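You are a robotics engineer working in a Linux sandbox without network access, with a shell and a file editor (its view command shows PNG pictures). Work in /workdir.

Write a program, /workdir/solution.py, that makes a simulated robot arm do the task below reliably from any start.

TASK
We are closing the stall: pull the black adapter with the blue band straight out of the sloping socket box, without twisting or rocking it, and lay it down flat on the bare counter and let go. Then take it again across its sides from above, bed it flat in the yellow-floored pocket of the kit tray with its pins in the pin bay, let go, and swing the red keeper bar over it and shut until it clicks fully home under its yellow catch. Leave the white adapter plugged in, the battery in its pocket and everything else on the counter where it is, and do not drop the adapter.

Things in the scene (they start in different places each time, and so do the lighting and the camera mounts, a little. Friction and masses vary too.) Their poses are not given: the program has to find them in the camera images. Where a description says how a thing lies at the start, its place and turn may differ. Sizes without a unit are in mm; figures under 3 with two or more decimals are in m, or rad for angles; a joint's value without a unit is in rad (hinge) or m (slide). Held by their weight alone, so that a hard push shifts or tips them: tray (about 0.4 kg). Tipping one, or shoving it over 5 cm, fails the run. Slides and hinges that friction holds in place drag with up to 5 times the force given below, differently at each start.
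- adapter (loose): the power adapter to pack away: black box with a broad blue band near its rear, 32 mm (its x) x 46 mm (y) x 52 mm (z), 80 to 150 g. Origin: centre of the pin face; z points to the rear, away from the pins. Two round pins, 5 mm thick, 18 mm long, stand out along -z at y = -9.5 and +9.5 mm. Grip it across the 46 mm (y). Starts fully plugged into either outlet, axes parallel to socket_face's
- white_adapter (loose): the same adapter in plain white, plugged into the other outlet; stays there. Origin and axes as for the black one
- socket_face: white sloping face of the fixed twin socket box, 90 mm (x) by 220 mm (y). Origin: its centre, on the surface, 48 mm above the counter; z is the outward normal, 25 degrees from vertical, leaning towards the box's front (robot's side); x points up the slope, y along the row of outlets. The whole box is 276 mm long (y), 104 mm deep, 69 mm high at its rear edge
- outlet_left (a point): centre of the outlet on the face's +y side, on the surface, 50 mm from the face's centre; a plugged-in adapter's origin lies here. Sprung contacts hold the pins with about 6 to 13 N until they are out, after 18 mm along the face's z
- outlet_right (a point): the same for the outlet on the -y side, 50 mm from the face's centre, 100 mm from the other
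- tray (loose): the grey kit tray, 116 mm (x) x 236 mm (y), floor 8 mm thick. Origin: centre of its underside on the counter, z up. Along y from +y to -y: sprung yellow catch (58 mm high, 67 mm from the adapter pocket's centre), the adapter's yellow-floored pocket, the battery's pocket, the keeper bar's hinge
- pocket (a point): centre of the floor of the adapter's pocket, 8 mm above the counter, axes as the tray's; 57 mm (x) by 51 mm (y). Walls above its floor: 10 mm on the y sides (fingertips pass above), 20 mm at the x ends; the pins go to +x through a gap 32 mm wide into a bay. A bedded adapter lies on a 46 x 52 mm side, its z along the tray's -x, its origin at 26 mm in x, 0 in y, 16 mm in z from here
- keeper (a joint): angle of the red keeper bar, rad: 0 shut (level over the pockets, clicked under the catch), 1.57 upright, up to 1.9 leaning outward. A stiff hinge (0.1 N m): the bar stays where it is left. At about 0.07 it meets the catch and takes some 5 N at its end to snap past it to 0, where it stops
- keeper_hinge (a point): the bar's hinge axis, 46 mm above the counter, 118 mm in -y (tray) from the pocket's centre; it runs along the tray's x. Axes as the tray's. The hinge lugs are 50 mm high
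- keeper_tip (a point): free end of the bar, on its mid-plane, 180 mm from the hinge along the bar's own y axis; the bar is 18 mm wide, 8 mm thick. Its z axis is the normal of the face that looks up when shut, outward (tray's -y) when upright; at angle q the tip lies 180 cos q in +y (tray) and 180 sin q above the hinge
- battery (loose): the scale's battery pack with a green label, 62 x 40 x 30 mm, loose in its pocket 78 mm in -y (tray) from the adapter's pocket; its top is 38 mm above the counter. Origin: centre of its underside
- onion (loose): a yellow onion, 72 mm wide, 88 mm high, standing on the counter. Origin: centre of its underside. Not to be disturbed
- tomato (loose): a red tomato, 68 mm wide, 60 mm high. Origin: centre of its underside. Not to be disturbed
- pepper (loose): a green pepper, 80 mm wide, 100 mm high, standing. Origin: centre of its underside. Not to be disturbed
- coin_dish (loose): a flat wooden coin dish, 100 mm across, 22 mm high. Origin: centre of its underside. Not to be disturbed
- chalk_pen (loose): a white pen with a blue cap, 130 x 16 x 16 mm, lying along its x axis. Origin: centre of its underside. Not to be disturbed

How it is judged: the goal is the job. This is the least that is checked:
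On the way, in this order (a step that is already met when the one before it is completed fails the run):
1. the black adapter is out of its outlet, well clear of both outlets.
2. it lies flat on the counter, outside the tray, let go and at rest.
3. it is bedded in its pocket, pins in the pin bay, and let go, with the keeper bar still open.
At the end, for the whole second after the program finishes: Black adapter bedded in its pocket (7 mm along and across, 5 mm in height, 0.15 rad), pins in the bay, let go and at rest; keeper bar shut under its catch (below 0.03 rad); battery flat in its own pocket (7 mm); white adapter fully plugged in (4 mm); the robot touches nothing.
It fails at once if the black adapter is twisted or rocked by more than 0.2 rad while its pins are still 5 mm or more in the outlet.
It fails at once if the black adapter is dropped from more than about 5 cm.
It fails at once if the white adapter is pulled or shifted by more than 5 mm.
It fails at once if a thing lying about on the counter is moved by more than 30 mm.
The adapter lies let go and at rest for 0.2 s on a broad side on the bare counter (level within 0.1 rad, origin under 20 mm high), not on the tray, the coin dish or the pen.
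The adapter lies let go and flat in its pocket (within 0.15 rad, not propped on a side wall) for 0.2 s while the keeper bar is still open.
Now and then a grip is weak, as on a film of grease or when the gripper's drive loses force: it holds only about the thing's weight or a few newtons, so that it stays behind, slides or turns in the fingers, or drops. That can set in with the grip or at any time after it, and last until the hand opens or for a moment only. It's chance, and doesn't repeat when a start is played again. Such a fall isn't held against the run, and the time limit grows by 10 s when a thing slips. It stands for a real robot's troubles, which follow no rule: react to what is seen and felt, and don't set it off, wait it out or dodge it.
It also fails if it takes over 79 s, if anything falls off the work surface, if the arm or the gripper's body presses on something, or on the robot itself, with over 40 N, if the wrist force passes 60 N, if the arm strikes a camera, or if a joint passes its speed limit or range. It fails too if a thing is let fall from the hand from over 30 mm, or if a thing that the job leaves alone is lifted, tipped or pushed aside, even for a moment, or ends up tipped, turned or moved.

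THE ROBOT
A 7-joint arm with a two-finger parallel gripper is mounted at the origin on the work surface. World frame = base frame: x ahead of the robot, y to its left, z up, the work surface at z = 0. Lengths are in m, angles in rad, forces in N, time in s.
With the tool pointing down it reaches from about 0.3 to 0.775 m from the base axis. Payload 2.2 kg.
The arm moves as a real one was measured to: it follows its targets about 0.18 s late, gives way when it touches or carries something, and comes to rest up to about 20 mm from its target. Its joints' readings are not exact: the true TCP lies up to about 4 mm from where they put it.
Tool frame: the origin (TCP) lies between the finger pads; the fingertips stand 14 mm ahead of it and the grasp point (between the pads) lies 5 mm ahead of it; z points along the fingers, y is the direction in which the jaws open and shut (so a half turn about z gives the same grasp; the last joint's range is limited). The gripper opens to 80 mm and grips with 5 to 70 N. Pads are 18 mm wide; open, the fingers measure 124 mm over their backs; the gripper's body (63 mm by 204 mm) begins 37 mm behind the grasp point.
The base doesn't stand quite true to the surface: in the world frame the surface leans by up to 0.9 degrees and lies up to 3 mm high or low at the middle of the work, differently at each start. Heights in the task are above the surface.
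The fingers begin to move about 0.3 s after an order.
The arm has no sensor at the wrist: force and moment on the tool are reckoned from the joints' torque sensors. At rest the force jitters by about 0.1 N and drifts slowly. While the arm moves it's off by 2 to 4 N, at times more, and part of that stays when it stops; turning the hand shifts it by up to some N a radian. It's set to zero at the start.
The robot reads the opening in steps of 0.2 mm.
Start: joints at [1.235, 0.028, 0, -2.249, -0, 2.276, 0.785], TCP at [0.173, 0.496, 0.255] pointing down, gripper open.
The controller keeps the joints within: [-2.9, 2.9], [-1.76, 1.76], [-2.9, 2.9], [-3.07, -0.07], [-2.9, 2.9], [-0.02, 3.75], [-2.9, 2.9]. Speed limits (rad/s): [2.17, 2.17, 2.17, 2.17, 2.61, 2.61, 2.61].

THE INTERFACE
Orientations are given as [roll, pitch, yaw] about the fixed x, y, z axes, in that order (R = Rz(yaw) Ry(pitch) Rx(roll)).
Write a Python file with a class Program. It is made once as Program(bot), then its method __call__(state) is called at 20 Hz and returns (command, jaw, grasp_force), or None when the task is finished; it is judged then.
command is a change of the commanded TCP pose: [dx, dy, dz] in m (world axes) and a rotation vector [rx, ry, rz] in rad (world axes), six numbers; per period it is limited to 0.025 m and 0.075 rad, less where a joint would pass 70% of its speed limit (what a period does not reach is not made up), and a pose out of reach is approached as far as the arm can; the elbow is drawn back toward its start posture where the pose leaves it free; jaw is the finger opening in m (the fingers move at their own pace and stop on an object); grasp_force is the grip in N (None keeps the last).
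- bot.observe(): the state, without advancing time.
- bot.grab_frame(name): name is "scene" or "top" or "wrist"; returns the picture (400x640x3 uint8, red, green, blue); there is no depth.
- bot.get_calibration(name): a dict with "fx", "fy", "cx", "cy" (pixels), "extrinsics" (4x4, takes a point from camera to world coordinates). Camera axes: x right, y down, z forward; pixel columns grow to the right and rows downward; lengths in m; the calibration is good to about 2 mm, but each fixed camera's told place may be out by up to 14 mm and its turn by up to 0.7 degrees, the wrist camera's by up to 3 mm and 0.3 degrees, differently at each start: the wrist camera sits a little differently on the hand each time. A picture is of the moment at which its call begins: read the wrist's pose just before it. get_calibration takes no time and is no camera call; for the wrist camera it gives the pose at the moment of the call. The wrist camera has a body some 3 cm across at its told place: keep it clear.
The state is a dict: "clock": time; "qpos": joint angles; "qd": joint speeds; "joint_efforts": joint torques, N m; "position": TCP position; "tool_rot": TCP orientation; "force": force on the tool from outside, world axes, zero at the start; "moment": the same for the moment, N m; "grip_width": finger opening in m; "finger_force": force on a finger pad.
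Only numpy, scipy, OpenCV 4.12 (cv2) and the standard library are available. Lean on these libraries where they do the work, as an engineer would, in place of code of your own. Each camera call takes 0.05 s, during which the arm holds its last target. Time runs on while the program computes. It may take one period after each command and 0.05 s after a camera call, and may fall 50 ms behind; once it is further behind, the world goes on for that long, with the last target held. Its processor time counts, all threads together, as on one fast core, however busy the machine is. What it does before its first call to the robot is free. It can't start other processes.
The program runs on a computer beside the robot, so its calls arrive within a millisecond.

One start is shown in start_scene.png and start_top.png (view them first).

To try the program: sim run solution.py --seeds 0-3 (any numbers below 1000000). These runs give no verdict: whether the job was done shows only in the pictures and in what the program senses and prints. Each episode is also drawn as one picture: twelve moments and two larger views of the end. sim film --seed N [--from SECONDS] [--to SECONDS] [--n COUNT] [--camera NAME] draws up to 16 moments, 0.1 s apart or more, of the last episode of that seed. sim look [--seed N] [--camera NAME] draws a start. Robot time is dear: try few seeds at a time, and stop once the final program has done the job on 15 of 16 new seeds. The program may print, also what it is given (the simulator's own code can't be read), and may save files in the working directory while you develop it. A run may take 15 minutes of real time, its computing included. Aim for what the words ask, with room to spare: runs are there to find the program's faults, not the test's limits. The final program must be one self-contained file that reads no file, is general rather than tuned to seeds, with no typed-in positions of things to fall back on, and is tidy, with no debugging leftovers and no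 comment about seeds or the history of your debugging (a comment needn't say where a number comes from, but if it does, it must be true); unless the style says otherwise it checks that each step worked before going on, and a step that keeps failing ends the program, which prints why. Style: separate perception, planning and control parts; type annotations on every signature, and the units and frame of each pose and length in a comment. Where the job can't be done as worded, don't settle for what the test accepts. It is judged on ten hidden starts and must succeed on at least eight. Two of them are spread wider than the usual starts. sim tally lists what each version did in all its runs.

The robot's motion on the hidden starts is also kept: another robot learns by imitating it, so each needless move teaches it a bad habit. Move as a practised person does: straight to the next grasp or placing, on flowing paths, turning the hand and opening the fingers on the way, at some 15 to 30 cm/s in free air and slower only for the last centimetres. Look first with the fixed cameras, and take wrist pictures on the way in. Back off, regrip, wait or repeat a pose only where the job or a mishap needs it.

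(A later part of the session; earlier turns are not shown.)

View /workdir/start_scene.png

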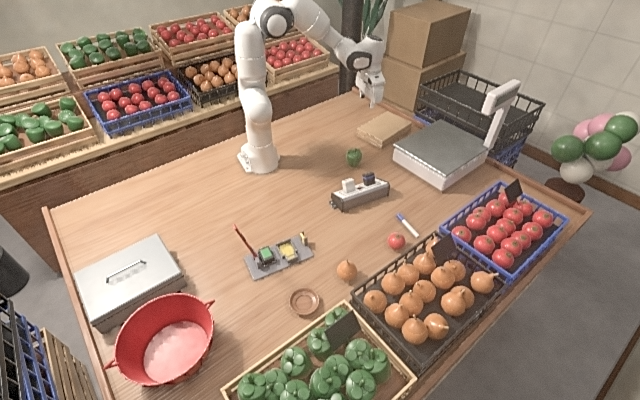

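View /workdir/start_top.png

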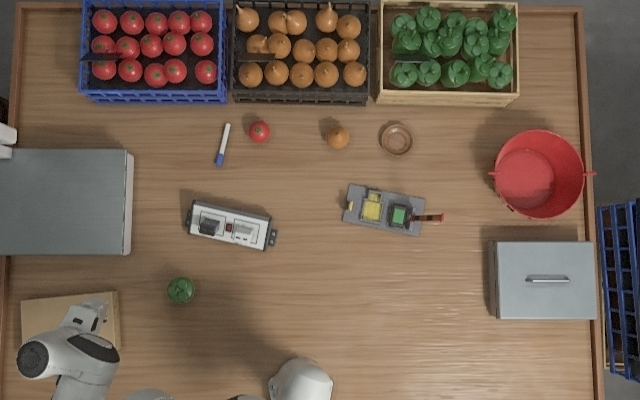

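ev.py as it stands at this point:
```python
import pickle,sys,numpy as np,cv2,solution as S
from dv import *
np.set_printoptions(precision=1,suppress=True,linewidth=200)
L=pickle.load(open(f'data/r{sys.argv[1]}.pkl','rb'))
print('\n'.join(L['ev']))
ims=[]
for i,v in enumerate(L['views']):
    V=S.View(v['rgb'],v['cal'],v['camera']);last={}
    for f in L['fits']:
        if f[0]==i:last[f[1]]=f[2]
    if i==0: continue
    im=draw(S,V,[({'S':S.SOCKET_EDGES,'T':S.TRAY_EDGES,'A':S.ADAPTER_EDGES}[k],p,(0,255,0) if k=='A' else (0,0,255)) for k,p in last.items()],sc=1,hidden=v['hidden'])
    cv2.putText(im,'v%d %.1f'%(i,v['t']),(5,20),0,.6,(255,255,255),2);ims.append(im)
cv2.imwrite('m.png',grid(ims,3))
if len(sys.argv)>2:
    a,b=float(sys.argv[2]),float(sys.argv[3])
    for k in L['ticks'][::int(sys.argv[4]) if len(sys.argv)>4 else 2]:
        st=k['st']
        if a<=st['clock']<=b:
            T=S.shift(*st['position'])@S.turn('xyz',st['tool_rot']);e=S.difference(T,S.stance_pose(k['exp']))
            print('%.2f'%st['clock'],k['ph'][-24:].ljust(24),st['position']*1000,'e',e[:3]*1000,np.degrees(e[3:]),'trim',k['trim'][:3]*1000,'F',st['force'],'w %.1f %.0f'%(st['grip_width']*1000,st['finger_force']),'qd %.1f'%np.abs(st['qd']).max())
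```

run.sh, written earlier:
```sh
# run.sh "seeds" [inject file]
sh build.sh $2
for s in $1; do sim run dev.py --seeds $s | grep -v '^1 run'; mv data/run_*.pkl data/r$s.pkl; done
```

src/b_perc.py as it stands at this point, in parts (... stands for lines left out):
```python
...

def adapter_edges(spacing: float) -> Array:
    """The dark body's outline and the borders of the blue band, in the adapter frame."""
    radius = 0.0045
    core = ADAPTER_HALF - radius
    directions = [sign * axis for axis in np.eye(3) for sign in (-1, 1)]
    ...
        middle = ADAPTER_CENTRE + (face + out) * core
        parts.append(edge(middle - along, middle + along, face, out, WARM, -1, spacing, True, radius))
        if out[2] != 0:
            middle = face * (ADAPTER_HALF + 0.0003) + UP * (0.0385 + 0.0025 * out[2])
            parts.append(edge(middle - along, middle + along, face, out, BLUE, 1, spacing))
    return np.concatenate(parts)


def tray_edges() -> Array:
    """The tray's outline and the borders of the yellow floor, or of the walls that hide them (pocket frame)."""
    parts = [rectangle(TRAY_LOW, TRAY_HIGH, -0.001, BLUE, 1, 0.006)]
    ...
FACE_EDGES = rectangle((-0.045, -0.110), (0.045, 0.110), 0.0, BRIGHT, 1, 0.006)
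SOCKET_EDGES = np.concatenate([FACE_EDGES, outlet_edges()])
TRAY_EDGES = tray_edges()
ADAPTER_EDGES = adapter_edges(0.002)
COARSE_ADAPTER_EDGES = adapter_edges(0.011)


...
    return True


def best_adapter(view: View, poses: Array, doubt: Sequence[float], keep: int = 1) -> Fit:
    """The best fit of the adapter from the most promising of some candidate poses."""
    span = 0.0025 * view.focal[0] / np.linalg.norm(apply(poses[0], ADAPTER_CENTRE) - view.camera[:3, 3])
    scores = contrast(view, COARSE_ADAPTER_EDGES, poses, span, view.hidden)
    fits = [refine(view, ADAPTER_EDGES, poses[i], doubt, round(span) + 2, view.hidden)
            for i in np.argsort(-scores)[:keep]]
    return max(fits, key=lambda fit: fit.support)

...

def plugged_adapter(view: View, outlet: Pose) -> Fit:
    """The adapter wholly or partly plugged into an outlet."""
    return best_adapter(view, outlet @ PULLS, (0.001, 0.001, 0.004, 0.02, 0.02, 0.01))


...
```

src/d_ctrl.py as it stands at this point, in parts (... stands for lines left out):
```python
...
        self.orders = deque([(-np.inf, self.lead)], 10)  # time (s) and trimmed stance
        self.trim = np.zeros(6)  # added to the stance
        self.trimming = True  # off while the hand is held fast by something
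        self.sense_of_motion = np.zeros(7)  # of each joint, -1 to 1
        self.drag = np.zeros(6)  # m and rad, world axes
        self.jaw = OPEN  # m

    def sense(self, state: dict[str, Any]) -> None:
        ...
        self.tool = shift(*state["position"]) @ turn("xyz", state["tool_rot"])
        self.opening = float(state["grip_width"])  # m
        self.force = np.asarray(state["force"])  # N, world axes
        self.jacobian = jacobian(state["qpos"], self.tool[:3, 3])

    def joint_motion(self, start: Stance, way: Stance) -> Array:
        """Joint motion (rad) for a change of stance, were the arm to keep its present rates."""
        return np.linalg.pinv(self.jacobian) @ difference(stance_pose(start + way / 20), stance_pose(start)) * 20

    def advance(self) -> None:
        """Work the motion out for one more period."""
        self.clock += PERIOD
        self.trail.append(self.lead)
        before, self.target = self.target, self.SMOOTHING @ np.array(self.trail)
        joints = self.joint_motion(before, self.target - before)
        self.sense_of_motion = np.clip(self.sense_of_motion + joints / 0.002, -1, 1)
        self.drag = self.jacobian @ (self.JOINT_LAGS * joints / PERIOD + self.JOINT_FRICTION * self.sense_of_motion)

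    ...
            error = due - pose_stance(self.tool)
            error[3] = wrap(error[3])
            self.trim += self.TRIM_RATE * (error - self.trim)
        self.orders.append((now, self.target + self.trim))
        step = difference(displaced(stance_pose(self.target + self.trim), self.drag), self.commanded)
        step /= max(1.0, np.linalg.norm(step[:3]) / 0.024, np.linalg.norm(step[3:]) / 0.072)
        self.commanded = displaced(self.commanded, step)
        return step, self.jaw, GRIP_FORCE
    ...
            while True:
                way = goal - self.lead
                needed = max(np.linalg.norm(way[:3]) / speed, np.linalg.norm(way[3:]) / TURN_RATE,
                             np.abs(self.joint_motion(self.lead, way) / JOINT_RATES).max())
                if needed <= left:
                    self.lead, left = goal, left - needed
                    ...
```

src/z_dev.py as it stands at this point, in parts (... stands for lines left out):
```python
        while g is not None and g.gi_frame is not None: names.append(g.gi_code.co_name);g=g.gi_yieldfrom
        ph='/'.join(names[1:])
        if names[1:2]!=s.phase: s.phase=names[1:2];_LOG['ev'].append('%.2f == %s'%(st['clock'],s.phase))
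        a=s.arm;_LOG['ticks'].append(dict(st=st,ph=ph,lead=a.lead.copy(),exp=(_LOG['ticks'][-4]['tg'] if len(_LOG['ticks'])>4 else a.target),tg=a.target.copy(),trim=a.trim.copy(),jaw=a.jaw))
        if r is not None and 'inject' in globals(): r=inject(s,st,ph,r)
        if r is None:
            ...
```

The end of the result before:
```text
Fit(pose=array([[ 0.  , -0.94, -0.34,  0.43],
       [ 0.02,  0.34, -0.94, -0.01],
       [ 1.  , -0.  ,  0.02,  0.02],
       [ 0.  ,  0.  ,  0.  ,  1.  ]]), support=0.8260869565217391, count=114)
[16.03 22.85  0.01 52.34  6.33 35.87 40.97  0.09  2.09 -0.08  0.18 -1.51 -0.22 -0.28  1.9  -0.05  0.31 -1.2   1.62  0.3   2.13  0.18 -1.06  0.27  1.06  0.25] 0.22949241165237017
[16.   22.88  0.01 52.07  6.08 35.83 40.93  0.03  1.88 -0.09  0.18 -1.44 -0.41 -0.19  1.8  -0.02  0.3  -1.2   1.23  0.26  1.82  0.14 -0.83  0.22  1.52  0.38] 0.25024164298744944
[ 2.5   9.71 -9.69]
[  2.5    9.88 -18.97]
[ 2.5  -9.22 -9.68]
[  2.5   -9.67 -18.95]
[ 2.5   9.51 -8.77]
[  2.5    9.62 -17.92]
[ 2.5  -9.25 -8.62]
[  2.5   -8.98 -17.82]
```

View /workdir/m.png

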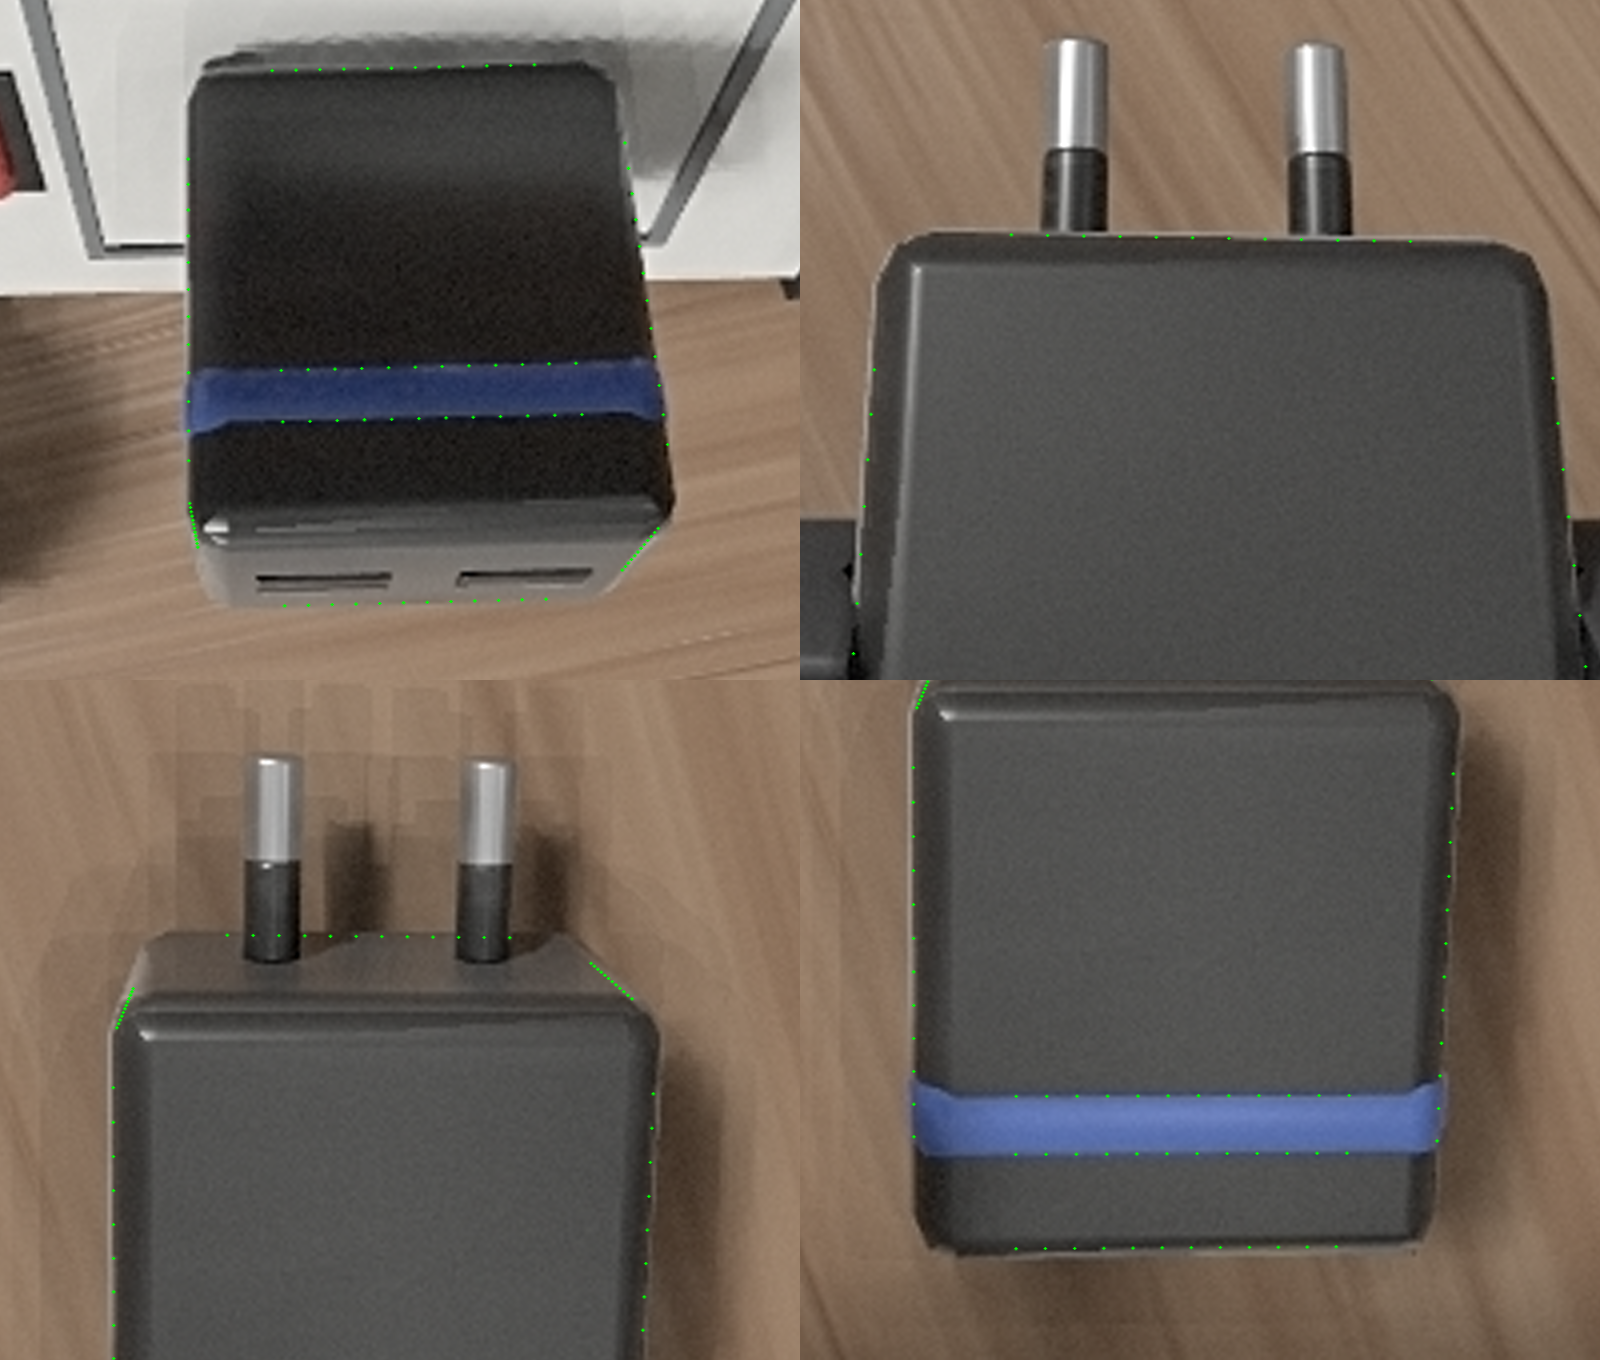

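```bash
cd /workdir; python3 - <<'E'
p=open('src/b_perc.py').read()
p=p.replace("radius = 0.0045","radius = 0.0058  # a rounding with the same outline as the body's chamfers").replace("(ADAPTER_HALF + 0.0003) + UP * (0.0385 + 0.0025 * out[2])","ADAPTER_HALF + UP * (0.0384 + 0.0025 * out[2])")
p=p.replace('''def tray_edges(''','''def pin_edges() -> Array:
    """The outlines of the pins' black sleeves, and where the bare metal starts, in the adapter frame."""
    radius, sleeve = 0.0025, -0.009
    directions = [sign * axis for axis in np.eye(3)[:2] for sign in (-1, 1)]
    parts = []
    for y, face, out in product((-0.0095, 0.0095), directions, directions):
        if face @ out == 0:
            parts.append(edge((0, y, sleeve + 0.0005), (0, y, -0.004), face, out, WARM, -1, 0.0012, True, radius))
            rim = np.array([0, y, sleeve]) + face * radius
            parts.append(edge(rim, rim + 0.0012 * out, face, -UP, BRIGHT, -1, 0.0004))
    return np.concatenate(parts)


def tray_edges(''')
p=p.replace("ADAPTER_EDGES = adapter_edges(0.002)\n","BODY_EDGES = adapter_edges(0.002)\nADAPTER_EDGES = np.concatenate([BODY_EDGES, pin_edges()])\n")
p=p.replace("def best_adapter(view: View, poses: Array, doubt: Sequence[float], keep: int = 1) -> Fit:","def best_adapter(view: View, poses: Array, doubt: Sequence[float], keep: int = 1, edges: Array = ADAPTER_EDGES) -> Fit:").replace("refine(view, ADAPTER_EDGES, poses[i], doubt, round(span) + 2, view.hidden)\n            for","refine(view, edges, poses[i], doubt, round(span) + 2, view.hidden) for")
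p=p.replace("(0.001, 0.001, 0.004, 0.02, 0.02, 0.01))","(0.001, 0.001, 0.004, 0.02, 0.02, 0.01), edges=BODY_EDGES)").replace("COARSE_ADAPTER_EDGES = adapter_edges(0.011)","COARSE_ADAPTER_EDGES = adapter_edges(0.009)")
open('src/b_perc.py','w').write(p)
p=open('src/d_ctrl.py').read()
p=p.replace('''        self.jacobian = jacobian(state["qpos"], self.tool[:3, 3])

    def joint_motion(self, start: Stance, way: Stance) -> Array:
        """Joint motion (rad) for a change of stance, were the arm to keep its present rates."""
        return np.linalg.pinv(self.jacobian) @ difference(stance_pose(start + way / 20), stance_pose(start)) * 20
''','''        self.jacobian = jacobian(state["qpos"], self.tool[:3, 3])

    def joint_motion(self, way: Stance) -> Array:
        """Joint motion (rad) for a change of the lead point, at the rates that hold where the lead point is now."""
        lead = stance_pose(self.lead)
        joints = self.state["qpos"] + np.linalg.pinv(self.jacobian) @ difference(lead, self.tool)
        return np.linalg.pinv(jacobian(joints, self.lead[:3])) @ difference(stance_pose(self.lead + way / 20), lead) * 20
''').replace("self.joint_motion(self.lead, way)","self.joint_motion(way)")
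p=p.replace('''        before, self.target = self.target, self.SMOOTHING @ np.array(self.trail)
        joints = self.joint_motion(before, self.target - before)
        self.sense_of_motion = np.clip(self.sense_of_motion + joints / 0.002, -1, 1)
        self.drag = self.jacobian @ (self.JOINT_LAGS * joints / PERIOD + self.JOINT_FRICTION * self.sense_of_motion)
''','''        before, self.target = self.target, self.SMOOTHING @ np.array(self.trail)
        self.velocity = difference(stance_pose(self.target), stance_pose(before)) / PERIOD
''')
p=p.replace('''        self.orders.append((now, self.target + self.trim))
        step = difference(displaced(stance_pose(self.target + self.trim), self.drag), self.commanded)
''','''        order, last = stance_pose(self.target + self.trim), stance_pose(self.orders[-1][1])
        self.orders.append((now, self.target + self.trim))
        to_joints = np.linalg.pinv(self.jacobian)
        self.slack = np.clip(self.slack + to_joints @ difference(order, last), -self.JOINT_FRICTION, self.JOINT_FRICTION)
        drag = self.jacobian @ (self.JOINT_LAGS * (to_joints @ self.velocity) + self.slack)
        step = difference(displaced(order, drag), self.commanded)
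''').replace('''        self.sense_of_motion = np.zeros(7)  # of each joint, -1 to 1
        self.drag = np.zeros(6)  # m and rad, world axes
''','''        self.slack = np.zeros(7)  # rad added to each joint against its friction
        self.velocity = np.zeros(6)  # of the target: m/s and rad/s, world axes
''').replace("[1.5] * 3","[1.4] * 3")
open('src/d_ctrl.py','w').write(p)
p=open('src/z_dev.py').read()
p=p.replace("tg=a.target.copy()","tg=a.target.copy(),cmd=a.commanded.copy(),tc=a.clock-.05").replace("exp=(_LOG['ticks'][-4]['tg'] if len(_LOG['ticks'])>4 else a.target)","exp=next((k['tg'] for k in _LOG['ticks'][::-1] if k['tc']<=st['clock']-.19),a.target)")
open('src/z_dev.py','w').write(p)
E
sh run.sh 0; python3 ev.py 0 9 40 3
```

View /workdir/m.png

```text
seed 0: ran (23.76 s, 0.41 s of it while the program computed)
  peaks (forces smoothed over 0.04 s; joint_speed as a share of its limit): {'wrist_N': 9.59, 'joint_speed': 0.63}
  printed:
    22.3 s, bed: the adapter does not lie flat in its pocket
    Stopped: lost.
seed 0 drawn, picture: /workdir/pics/film_22_0.png
0.05 v0 keeper_angle 8ms 1.4699999999999982
0.00 == ['approach_socket']
2.05 v1 update_socket 22ms True sup 0.93 n 148 [447.6 296.8  52.4] [ -0.8 -25.4 -17.9]
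2.30 v2 update_socket 0ms True sup 0.99 n 154 [447.4 297.3  52.1] [ -1.  -25.5 -17.7]
2.30 == ['unplug']
2.45 v3 update_socket 0ms True sup 0.95 n 134 [447.1 297.6  52.2] [ -1.1 -25.5 -17.6]
2.45 v3 plugged_adapter 3ms sup 0.95 n 121 [420.6 254.   76.3] zaxis [-0.398  0.143  0.906]
5.35 v4 held_adapter 3ms sup 0.91 n 70 [ 0.1  0.3 10.4] zaxis [-0.754 -0.004 -0.657]
5.35 v4 choose_spot 11ms (array([ 0.41865672, -0.03356417,  1.22      ]), 0.17420450779872526)
5.35 == ['lay_down']
8.15 v5 held_adapter 5ms sup 0.94 n 72 [-0.2  0.2 10.8] zaxis [-0.761 -0.006 -0.649]
10.70 == ['take']
10.90 v6 resting_adapter 3ms sup 0.75 n 126 [426.2 -28.6  18.3] zaxis [-0.377 -0.926  0.007]
12.55 v6 choose_spot 13ms (array([ 0.41589072, -0.05860811,  1.41      ]), 0.12420450779872524)
12.55 == ['lay_down']
13.10 v7 held_adapter 4ms sup 0.76 n 54 [ 2.1 -0.2  8.4] zaxis [-1.    -0.     0.024]
15.60 == ['take']
15.80 v8 resting_adapter 6ms sup 0.78 n 118 [418.3 -57.5  17.7] zaxis [-0.146 -0.989  0.001]
17.65 == ['bed']
18.85 v9 held_adapter 2ms sup 0.80 n 72 [ 0.6 -0.  13.5] zaxis [-1.    -0.001  0.014]
18.85 v9 update_tray 8ms True sup 0.70 n 68 [ 401.7 -262.5    7.1] [-0.   0.  11.1]
19.30 v10 held_adapter 145ms sup 0.79 n 58 [ 0.8 -0.  13. ] zaxis [-1.    -0.001  0.009]
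19.30 v10 update_tray 0ms False sup 0.52 n 53 [ 401.7 -262.5    7.1] [-0.   0.  11.1]
19.86 v11 held_adapter 5ms sup 0.79 n 58 [ 0.9 -0.1 12.9] zaxis [-1.    -0.002  0.011]
19.86 v11 update_tray 0ms True sup 0.60 n 56 [ 403.  -260.6    6.1] [-0.3  0.2 11.1]
22.26 v12 resting_adapter 4ms sup 0.52 n 97 [ 404.1 -259.6   25.3] zaxis [-0.99  -0.137  0.028]
22.26 == []
9.00 y_down/touch_down/follow [421.  -37.6  33. ] e [ 4.9  2.4 -3.6] [ 0.7 -0.2 -0.8] trim [ 6.  -1.8  3.8] F [-2.3 -2.3  4. ] w 45.6 50 qd 0.3
9.15 y_down/touch_down/follow [419.9 -37.2  31.3] e [ 3.8  2.7 -1.7] [ 1.  -0.4 -0.4] trim [ 6.  -1.8  3.8] F [-2.4 -2.1  4. ] w 45.6 50 qd 0.3
9.30 y_down/touch_down/follow [418.8 -37.8  28.8] e [ 2.7  2.2 -0.5] [ 1.1 -0.5 -0.6] trim [ 6.  -1.8  3.8] F [-1.7 -1.8  5.4] w 45.6 50 qd 0.3
9.45 own/let_go/release/until [418.3 -37.8  26.7] e [2.2 2.2 1.2] [ 1.2 -0.6 -0.8] trim [ 6.  -1.8  3.8] F [-1.7 -1.9  7.5] w 45.6 50 qd 0.2
9.60 own/let_go/release/until [419.6 -37.5  27. ] e [3.5 2.4 5.2] [ 1.4 -0.8 -0.9] trim [ 6.  -1.8  3.8] F [-2.3 -2.4  5.3] w 45.6 50 qd 0.2
9.75 own/let_go/release/until [420.3 -35.7  27. ] e [2.1 2.1 0.2] [ 1.1 -0.8 -0.5] trim [ 6.  -1.8  3.8] F [-2.1 -3.5  4.7] w 45.6 50 qd 0.2
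9.90 lay_down/follow          [421.  -34.1  27.4] e [2.8 3.7 0.7] [ 1.1 -1.  -0.3] trim [ 4.9 -3.3  3.6] F [-2.  -3.6  5.7] w 56.5 0 qd 0.2
10.05 lay_down/follow          [420.5 -37.6  27.1] e [2.2 0.1 0.2] [ 0.2 -0.8  0. ] trim [ 3.9 -3.7  3.4] F [-2.5 -0.7  5.2] w 71.1 0 qd 0.3
10.20 lay_down/follow          [419.8 -49.6  28.4] e [  1.3 -12.3  -4.1] [-1.4  0.3 -0.6] trim [3.3 1.3 5.2] F [-1.1 -0.4  2.6] w 73.8 0 qd 0.9
10.35 lay_down/follow          [420.5 -57.2  41.1] e [  1.5 -21.2  -4.9] [-1.5  1.1 -1.3] trim [ 2.8 10.8  7.6] F [-1.2 -2.6  2.5] w 74.0 0 qd 1.5
10.50 lay_down/follow          [424.5 -44.8  57.3] e [  4.9 -10.3   2.8] [-0.8  0.4 -1.1] trim [ 0.7 15.8  6.4] F [-0.6 -0.   1.9] w 74.0 0 qd 1.6
10.65 lay_down/follow          [425.  -25.7  64.6] e [4.9 7.7 6. ] [ 0.2 -0.5 -0.5] trim [-1.6 12.5  3.5] F [ 0.7 -0.4  2.3] w 74.0 0 qd 1.5
10.80 take/move/follow         [421.3 -18.7  64. ] e [ 0.8 13.8  2.5] [ 0.7 -0.6 -0. ] trim [-2.   6.2  2.4] F [0.2 1.  2. ] w 74.0 0 qd 1.4
11.00 take/move/follow         [417.3 -26.3  63.6] e [-3.5  5.2  0.5] [ 1.2 -0.4  0.4] trim [-0.5  3.   2.2] F [ 0.3  2.3 -0.9] w 74.0 0 qd 0.8
11.15 take/move/follow         [418.5 -27.5  62.4] e [-2.6  3.7  6. ] [ 1.3 -1.   1.5] trim [0.7 1.5 0.1] F [-1.1  1.4 -0.4] w 74.0 0 qd 0.2
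11.30 take/grip/arrive/until   [418.8 -27.7  54.1] e [-3.7  2.8  8.4] [ 0.5 -1.1  1.5] trim [ 2.3  0.3 -3.8] F [-2.8  0.3 -0.2] w 74.0 0 qd 0.3
11.45 take/grip/arrive/until   [421.  -27.   41.6] e [-3.9  2.3  5.7] [-0.  -0.6  0.8] trim [ 4.  -0.7 -6.3] F [-1.6  0.5 -0.9] w 74.0 0 qd 0.3
11.60 take/grip/close/until    [423.5 -27.4  31.4] e [-2.7  1.2  0.2] [-0.2 -0.   0.2] trim [ 4.8 -1.1 -6.6] F [-1.3  1.3 -0.3] w 74.0 0 qd 0.2
11.75 take/grip/close/until    [425.2 -28.9  27.5] e [-1.1 -0.4 -3.2] [-0.2  0.2 -0.2] trim [ 4.8 -1.1 -6.6] F [-0.7  1.  -0.4] w 74.0 0 qd 0.1
11.90 take/grip/close/until    [426.2 -29.9  27.3] e [-0.1 -1.4 -3.5] [-0.2  0.3 -0.3] trim [ 4.8 -1.1 -6.6] F [-0.3  1.2 -0.7] w 74.0 0 qd 0.1
12.05 take/grip/close/until    [426.3 -29.9  26.9] e [ 0.  -1.4 -3.9] [-0.1  0.4 -0.3] trim [ 4.8 -1.1 -6.6] F [-0.4  1.1 -0.8] w 63.1 0 qd 0.1
12.20 take/grip/close/until    [426.4 -29.6  26.5] e [ 0.1 -1.1 -4.3] [-0.1  0.4 -0.3] trim [ 4.8 -1.1 -6.6] F [-0.2  1.1 -0.8] w 48.4 0 qd 0.1
12.35 take/move/follow         [427.  -29.7  26.4] e [ 0.7 -1.1 -4.4] [-0.2  0.4 -0.3] trim [ 4.6 -0.8 -5.5] F [-2.   1.6  4.3] w 45.6 50 qd 0.1
12.50 take/move/follow         [427.5 -29.7  26.4] e [ 1.2 -1.2 -4.3] [-0.2  0.4 -0.3] trim [ 4.1 -0.3 -3.5] F [-1.   1.4  0.9] w 45.6 50 qd 0.1
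12.65 lay_down/follow          [428.5 -29.3  27.5] e [ 2.2 -0.8 -6.6] [-0.4  0.3  0. ] trim [ 3.2  0.1 -0.6] F [-0.8  1.  -3.5] w 45.6 50 qd 0.3
12.80 lay_down/follow          [431.7 -28.1  40.5] e [  5.5   0.5 -10.8] [-0.3  0.4  0.3] trim [ 1.  -0.2  4.4] F [ 1.1  2.5 -5.9] w 45.6 50 qd 0.5
12.95 lay_down/follow          [435.4 -30.7  75.8] e [ 9.5 -1.1 -6.9] [-0.2  0.4  0.4] trim [-3.1  0.2  7.7] F [ 0.8 -0.8 -3.8] w 45.6 50 qd 0.9
13.10 lay_down/move/follow     [432.1 -35.6 116.2] e [9.1 2.6 3.4] [ 0.2 -0.1  0.7] trim [-7.3 -0.8  5.8] F [1.1 2.4 0.2] w 45.6 50 qd 0.7
13.30 lay_down/arrive/until    [410.4 -51.5 108.9] e [-7.5  1.5  4.5] [ 0.6 -0.4  0.9] trim [-4.6 -2.8  0. ] F [-2.7 -1.1  0.9] w 45.6 50 qd 0.9
13.45 lay_down/arrive/until    [402.5 -61.4  72.1] e [-13.3  -2.   13. ] [ 0.1 -0.5 -0.7] trim [ 1.2 -1.9 -5.9] F [-4.9  1.5 -0.8] w 45.6 50 qd 0.9
13.60 lay_down/arrive/until    [402.9 -63.2  41.5] e [-12.9  -3.   -1.1] [-0.6  0.3 -0.5] trim [ 7.1 -0.4 -5.2] F [-2.8  0.  -1.9] w 45.6 50 qd 0.5
13.75 lay_down/arrive/until    [411.1 -60.2  31.2] e [-4.7  0.3 -7.8] [-0.5  0.5  0.2] trim [ 9.3 -0.6 -1.5] F [-1.9 -0.3 -3.4] w 45.6 50 qd 0.2
13.90 y_down/touch_down/follow [419.9 -59.   33.6] e [ 4.1  1.5 -5.1] [-0.3 -0.3  0.3] trim [ 7.5 -1.3  0.6] F [-3.2  1.7 -1.8] w 45.6 50 qd 0.1
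14.05 y_down/touch_down/follow [421.  -60.4  34.2] e [ 5.2  0.1 -4.3] [-0.1 -0.3 -0. ] trim [ 5.1 -1.3  2.4] F [-3.5  2.  -1.9] w 45.6 50 qd 0.1
14.20 y_down/touch_down/follow [419.7 -61.3  33.5] e [ 3.9 -0.8 -3.1] [ 0.1 -0.  -0.3] trim [ 4.  -1.1  3.5] F [-3.   1.8 -1.7] w 45.6 50 qd 0.1
14.35 y_down/touch_down/follow [419.4 -60.9  33.2] e [ 3.6 -0.4  0.1] [ 0.3 -0.  -0.4] trim [ 4.  -1.1  3.5] F [-2.8  1.6 -1.5] w 45.6 50 qd 0.1
14.50 y_down/touch_down/follow [419.2 -60.2  32.9] e [3.4 0.3 3.5] [ 0.5  0.  -0.4] trim [ 4.  -1.1  3.5] F [-2.7  1.  -1. ] w 45.6 50 qd 0.1
14.65 y_down/touch_down/follow [418.7 -59.7  31.9] e [2.9 0.8 6.2] [ 0.7  0.1 -0.5] trim [ 4.  -1.1  3.5] F [-2.5  0.5 -1.4] w 45.6 50 qd 0.1
14.80 y_down/touch_down/follow [418.1 -59.5  29.4] e [2.3 1.  7.5] [ 0.7  0.  -0.5] trim [ 4.  -1.1  3.5] F [-2.3  0.6 -1. ] w 45.6 50 qd 0.1
14.95 own/let_go/release/until [417.3 -59.5  26.1] e [1.5 1.  8. ] [ 0.7 -0.  -0.5] trim [ 4.  -1.1  3.5] F [-5.8  1.2  8.7] w 45.6 50 qd 0.1
15.10 own/let_go/release/until [418.  -59.4  26.3] e [ 2.2  1.1 11.9] [ 0.7 -0.1 -0.1] trim [ 4.  -1.1  3.5] F [-2.5  0.8 -0.2] w 45.6 50 qd 0.1
15.25 own/let_go/release/until [418.1 -58.9  26.3] e [0.8 0.6 0.2] [ 0.6 -0.1  0.4] trim [ 4.  -1.1  3.5] F [-2.9 -0.1  0.5] w 45.6 50 qd 0.0
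15.40 lay_down/follow          [418.2 -58.6  26.3] e [0.9 0.9 0.2] [ 0.6 -0.1  0.7] trim [ 3.6 -1.5  3.5] F [-3.2 -0.3 -0.2] w 56.5 0 qd 0.0
15.55 lay_down/follow          [418.4 -58.2  26.5] e [1.1 1.4 0.2] [ 0.5 -0.1  0.5] trim [ 3.2 -2.   3.5] F [-3.5 -0.8 -0.9] w 71.1 0 qd 0.1
15.70 take/move/follow         [419.9 -57.4  32.3] e [ 2.6  1.9 -1.3] [0.5 0.  0.1] trim [ 2.2 -2.9  4.2] F [-1.8  1.  -2.7] w 73.8 0 qd 0.3
15.90 take/move/follow         [424.9 -56.7  56.2] e [ 7.5  1.4 -0.3] [ 0.3 -0.   0. ] trim [-0.9 -3.5  4.6] F [-2.9  1.8 -1.5] w 74.0 0 qd 0.3
16.05 take/move/follow         [422.  -57.6  61.6] e [ 4.6 -0.   5.9] [ 0.1 -0.1 -0.2] trim [-3.3 -3.7  1.8] F [-1.6  2.3 -0.3] w 74.0 0 qd 0.1
16.20 take/grip/arrive/until   [415.2 -59.3  52.3] e [-2.4 -1.8  7.4] [-0.   0.2 -0.8] trim [-2.1 -2.8 -1.4] F [-2.2  1.3  0.3] w 74.0 0 qd 0.3
16.35 take/grip/arrive/until   [413.1 -58.7  40.2] e [-5.  -1.3  5.2] [-0.2 -0.  -1.2] trim [-0.1 -2.2 -3.7] F [-4.   0.6  1.6] w 74.0 0 qd 0.3
16.50 take/grip/arrive/until   [411.7 -56.9  31.9] e [-6.5  0.5  1.4] [-0.1  0.  -1.1] trim [ 2.8 -2.5 -4.2] F [-2.2  1.2 -0.2] w 74.0 0 qd 0.1
16.65 take/grip/arrive/until   [414.1 -56.3  30.4] e [-4.1  1.1  0.2] [-0.1 -0.  -0.6] trim [ 4.7 -3.  -4.2] F [-3.1  1.7 -0.7] w 74.0 0 qd 0.1
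16.80 take/grip/close/until    [417.3 -56.9  31.3] e [-0.9  0.6  1.2] [-0.  -0.3 -0.3] trim [ 4.7 -3.  -4.2] F [-3.5  1.7 -2. ] w 74.0 0 qd 0.0
16.95 take/grip/close/until    [418.3 -57.4  31.6] e [0.1 0.1 1.4] [-0.1 -0.4 -0.1] trim [ 4.7 -3.  -4.2] F [-3.3  1.3 -1.9] w 74.0 0 qd 0.0
17.10 take/grip/close/until    [418.3 -57.4  31.4] e [0.  0.  1.3] [-0.  -0.4  0. ] trim [ 4.7 -3.  -4.2] F [-3.2  1.5 -1.4] w 67.9 0 qd 0.0
17.25 take/grip/close/until    [418.2 -57.4  31.4] e [-0.   0.   1.2] [-0.  -0.4  0.2] trim [ 4.7 -3.  -4.2] F [-3.4  1.4 -1.6] w 53.3 0 qd 0.0
17.40 take/grip/close/until    [418.3 -57.5  31.3] e [ 0.  -0.   1.2] [-0.  -0.4  0.3] trim [ 4.7 -3.  -4.2] F [-3.4  1.3 -0.8] w 45.6 50 qd 0.0
17.55 take/move/follow         [418.3 -57.5  31.3] e [0.  0.  1.2] [-0.  -0.4  0.4] trim [ 4.7 -3.  -4.9] F [-3.6  1.2 -0.5] w 45.6 50 qd 0.0
17.70 bed/follow               [418.4 -57.4  31.4] e [0.2 0.  0.1] [-0.  -0.3  0.5] trim [ 4.6 -3.  -4.9] F [-3.6  0.9 -3. ] w 45.6 50 qd 0.0
17.85 bed/follow               [417.9 -56.7  35.5] e [-0.3  0.8 -7.8] [0.2 0.3 0.6] trim [ 4.8 -3.3 -1.5] F [-3.5  2.  -5.6] w 45.6 50 qd 0.3
18.00 bed/follow               [421.9 -59.4  59.6] e [  3.8  -0.1 -10.6] [0.4 0.7 0. ] trim [ 3.4 -3.5  3.6] F [-2.   1.6 -3.8] w 45.6 50 qd 0.7
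18.15 bed/follow               [427.8 -68.4 104.7] e [10.5 -2.  -2.6] [0.3 0.4 0.1] trim [-1.1 -2.7  4.9] F [-0.1  1.7 -3.5] w 45.6 50 qd 0.9
18.30 bed/follow               [427.1 -87.  146.1] e [12.1  1.4  9.4] [ 0.1 -0.4  0.4] trim [-6.6 -3.5  0.5] F [ 2.3  1.3 -0.5] w 45.6 50 qd 0.7
18.45 bed/follow               [ 415.1 -121.6  157.6] e [ 3.6  1.1 10.7] [-0.1 -0.8  0.5] trim [-8.5 -4.2 -4.7] F [1.5 0.6 1.3] w 45.6 50 qd 0.5
18.60 bed/follow               [ 400.  -159.4  151.4] e [-7.8 -0.9  3.9] [ 0.  -0.1  0.3] trim [-5.1 -3.7 -6.3] F [ 2.3 -0.4 -2.3] w 45.6 50 qd 0.5
18.75 bed/follow               [ 393.2 -194.5  146.7] e [-10.8  -0.2   0.1] [-0.2 -0.   0.3] trim [-0.2 -3.5 -6.3] F [ 1.2 -0.5 -3.1] w 45.6 50 qd 0.7
18.95 bed/move/follow          [ 394.  -234.1  140.9] e [-5.9  0.4 -0.3] [-0.2  0.  -0.3] trim [ 3.  -3.6 -6.2] F [ 6.  -4.5 -2.2] w 45.6 50 qd 0.6
19.10 bed/move/follow          [ 394.9 -248.6  131.8] e [-3.6  0.1 -1.2] [-0.   0.3  0.6] trim [ 4.6 -2.5 -5.3] F [ 6.  -4.  -0.2] w 45.6 50 qd 0.8
19.25 bed/move/follow          [ 395.6 -252.2  118.8] e [-2.8  0.6 -3.7] [-0.   0.5  0.8] trim [ 5.8 -3.  -3.9] F [ 5.7 -3.2 -0.8] w 45.6 50 qd 0.3
19.61 bed/move/follow          [ 399.5 -251.4  100.2] e [ 0.5  2.1 -8.2] [-0.1  0.7 -0. ] trim [ 5.8 -4.   0. ] F [ 5.8 -3.4 -1.1] w 45.6 50 qd 0.0
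19.76 bed/move/follow          [ 400.3 -253.1   97.7] e [ 0.7  1.1 -0.7] [-0.1  0.2 -0.1] trim [ 5.4 -4.4  0.4] F [ 5.6 -3.2 -0.4] w 45.6 50 qd 0.1
19.96 bed/move/follow          [ 400.1 -256.3   88.7] e [0.  0.5 3.4] [-0.3 -0.  -0.5] trim [ 5.4 -4.6 -1. ] F [ 5.4 -3.6 -0. ] w 45.6 50 qd 0.2
20.11 bed/arrive/until         [ 400.1 -258.2   78.8] e [-0.4  0.9  3.2] [-0.2  0.  -0.6] trim [ 5.5 -4.8 -1.9] F [ 5.5 -3.   0.3] w 45.6 50 qd 0.2
20.26 bed/arrive/until         [ 400.8 -259.9   68.1] e [-0.7  0.1  1.3] [-0.1  0.1 -0.5] trim [ 5.8 -5.  -2.6] F [ 5.4 -3.9 -1.4] w 45.6 50 qd 0.2
20.41 bed/move/follow          [ 402.1 -260.4   61.2] e [-0.2 -0.2 -0.8] [ 0.1  0.1 -0.5] trim [ 6.  -4.8 -2.1] F [ 5.3 -5.2 -1.3] w 45.6 50 qd 0.1
20.56 bed/move/follow          [ 403.5 -260.    60.1] e [ 1.1  0.2 -1.2] [ 0.2  0.  -0.3] trim [ 5.5 -4.9 -1.6] F [ 6.1 -5.4 -1.3] w 45.6 50 qd 0.0
20.71 bed/move/follow          [ 404.  -259.9   59.3] e [1.6 0.3 1. ] [ 0.2 -0.2 -0.2] trim [ 4.8 -5.1 -2.1] F [ 6.2 -4.9 -1.3] w 45.6 50 qd 0.1
20.86 bed/touch_down/follow    [ 403.3 -259.9   54.7] e [0.9 0.3 2.2] [ 0.2 -0.2 -0.2] trim [ 4.4 -5.2 -3.1] F [ 6.3 -5.3 -0.1] w 45.6 50 qd 0.1
21.01 bed/touch_down/follow    [ 402.  -259.7   47.6] e [-0.3  0.6  0.9] [ 0.1 -0.2 -0.2] trim [ 4.5 -5.5 -3.5] F [ 6.6 -4.3 -0.7] w 45.6 50 qd 0.1
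21.16 bed/touch_down/follow    [ 402.2 -259.6   41.3] e [-0.2  0.7 -0.4] [ 0.1 -0.1 -0.1] trim [ 4.5 -5.5 -3.5] F [ 5.5 -4.8 -0.5] w 45.6 50 qd 0.1
21.31 bed/let_go/release/until [ 402.9 -260.2   38.3] e [0.6 0.2 0.5] [ 0.1 -0.2 -0.1] trim [ 4.5 -5.5 -3.5] F [ 4.8 -4.   0.4] w 45.6 50 qd 0.0
21.46 bed/let_go/release/until [ 403.4 -260.5   38.3] e [ 1.2 -0.8  0. ] [ 0.1 -0.3 -0.1] trim [ 4.5 -5.5 -3.5] F [ 4.2 -3.7  0.8] w 45.6 50 qd 0.0
21.61 bed/let_go/release/until [ 403.5 -260.3   38.2] e [ 1.3 -0.6 -0. ] [ 0.1 -0.3 -0.1] trim [ 4.5 -5.5 -3.5] F [ 4.4 -3.7  0.6] w 47.9 0 qd 0.0
21.76 bed/move/follow          [ 403.6 -260.1   38.2] e [ 1.4 -0.4 -0.1] [ 0.1 -0.3  0.1] trim [ 3.7 -5.2 -3.4] F [ 4.6 -3.4  0.6] w 57.2 0 qd 0.0
21.91 bed/move/follow          [ 403.6 -260.1   38.1] e [ 1.4 -0.4 -0.6] [ 0.1 -0.2  0.4] trim [ 3.2 -5.1 -3.2] F [ 4.7 -3.7  0.8] w 57.9 0 qd 0.0
22.06 bed/move/follow          [ 404.1 -260.    39.1] e [ 1.8 -0.3 -4.9] [-0.  -0.2  0.7] trim [ 2.4 -4.9 -1.1] F [ 4.3 -3.5 -0.2] w 58.1 0 qd 0.1
22.21 bed/move/follow          [ 405.8 -259.8   48.5] e [ 3.7 -0.6 -7. ] [ 0.2 -0.   0.8] trim [ 0.9 -4.6  2.3] F [ 4.6 -3.5 -3.7] w 58.1 0 qd 0.4
```

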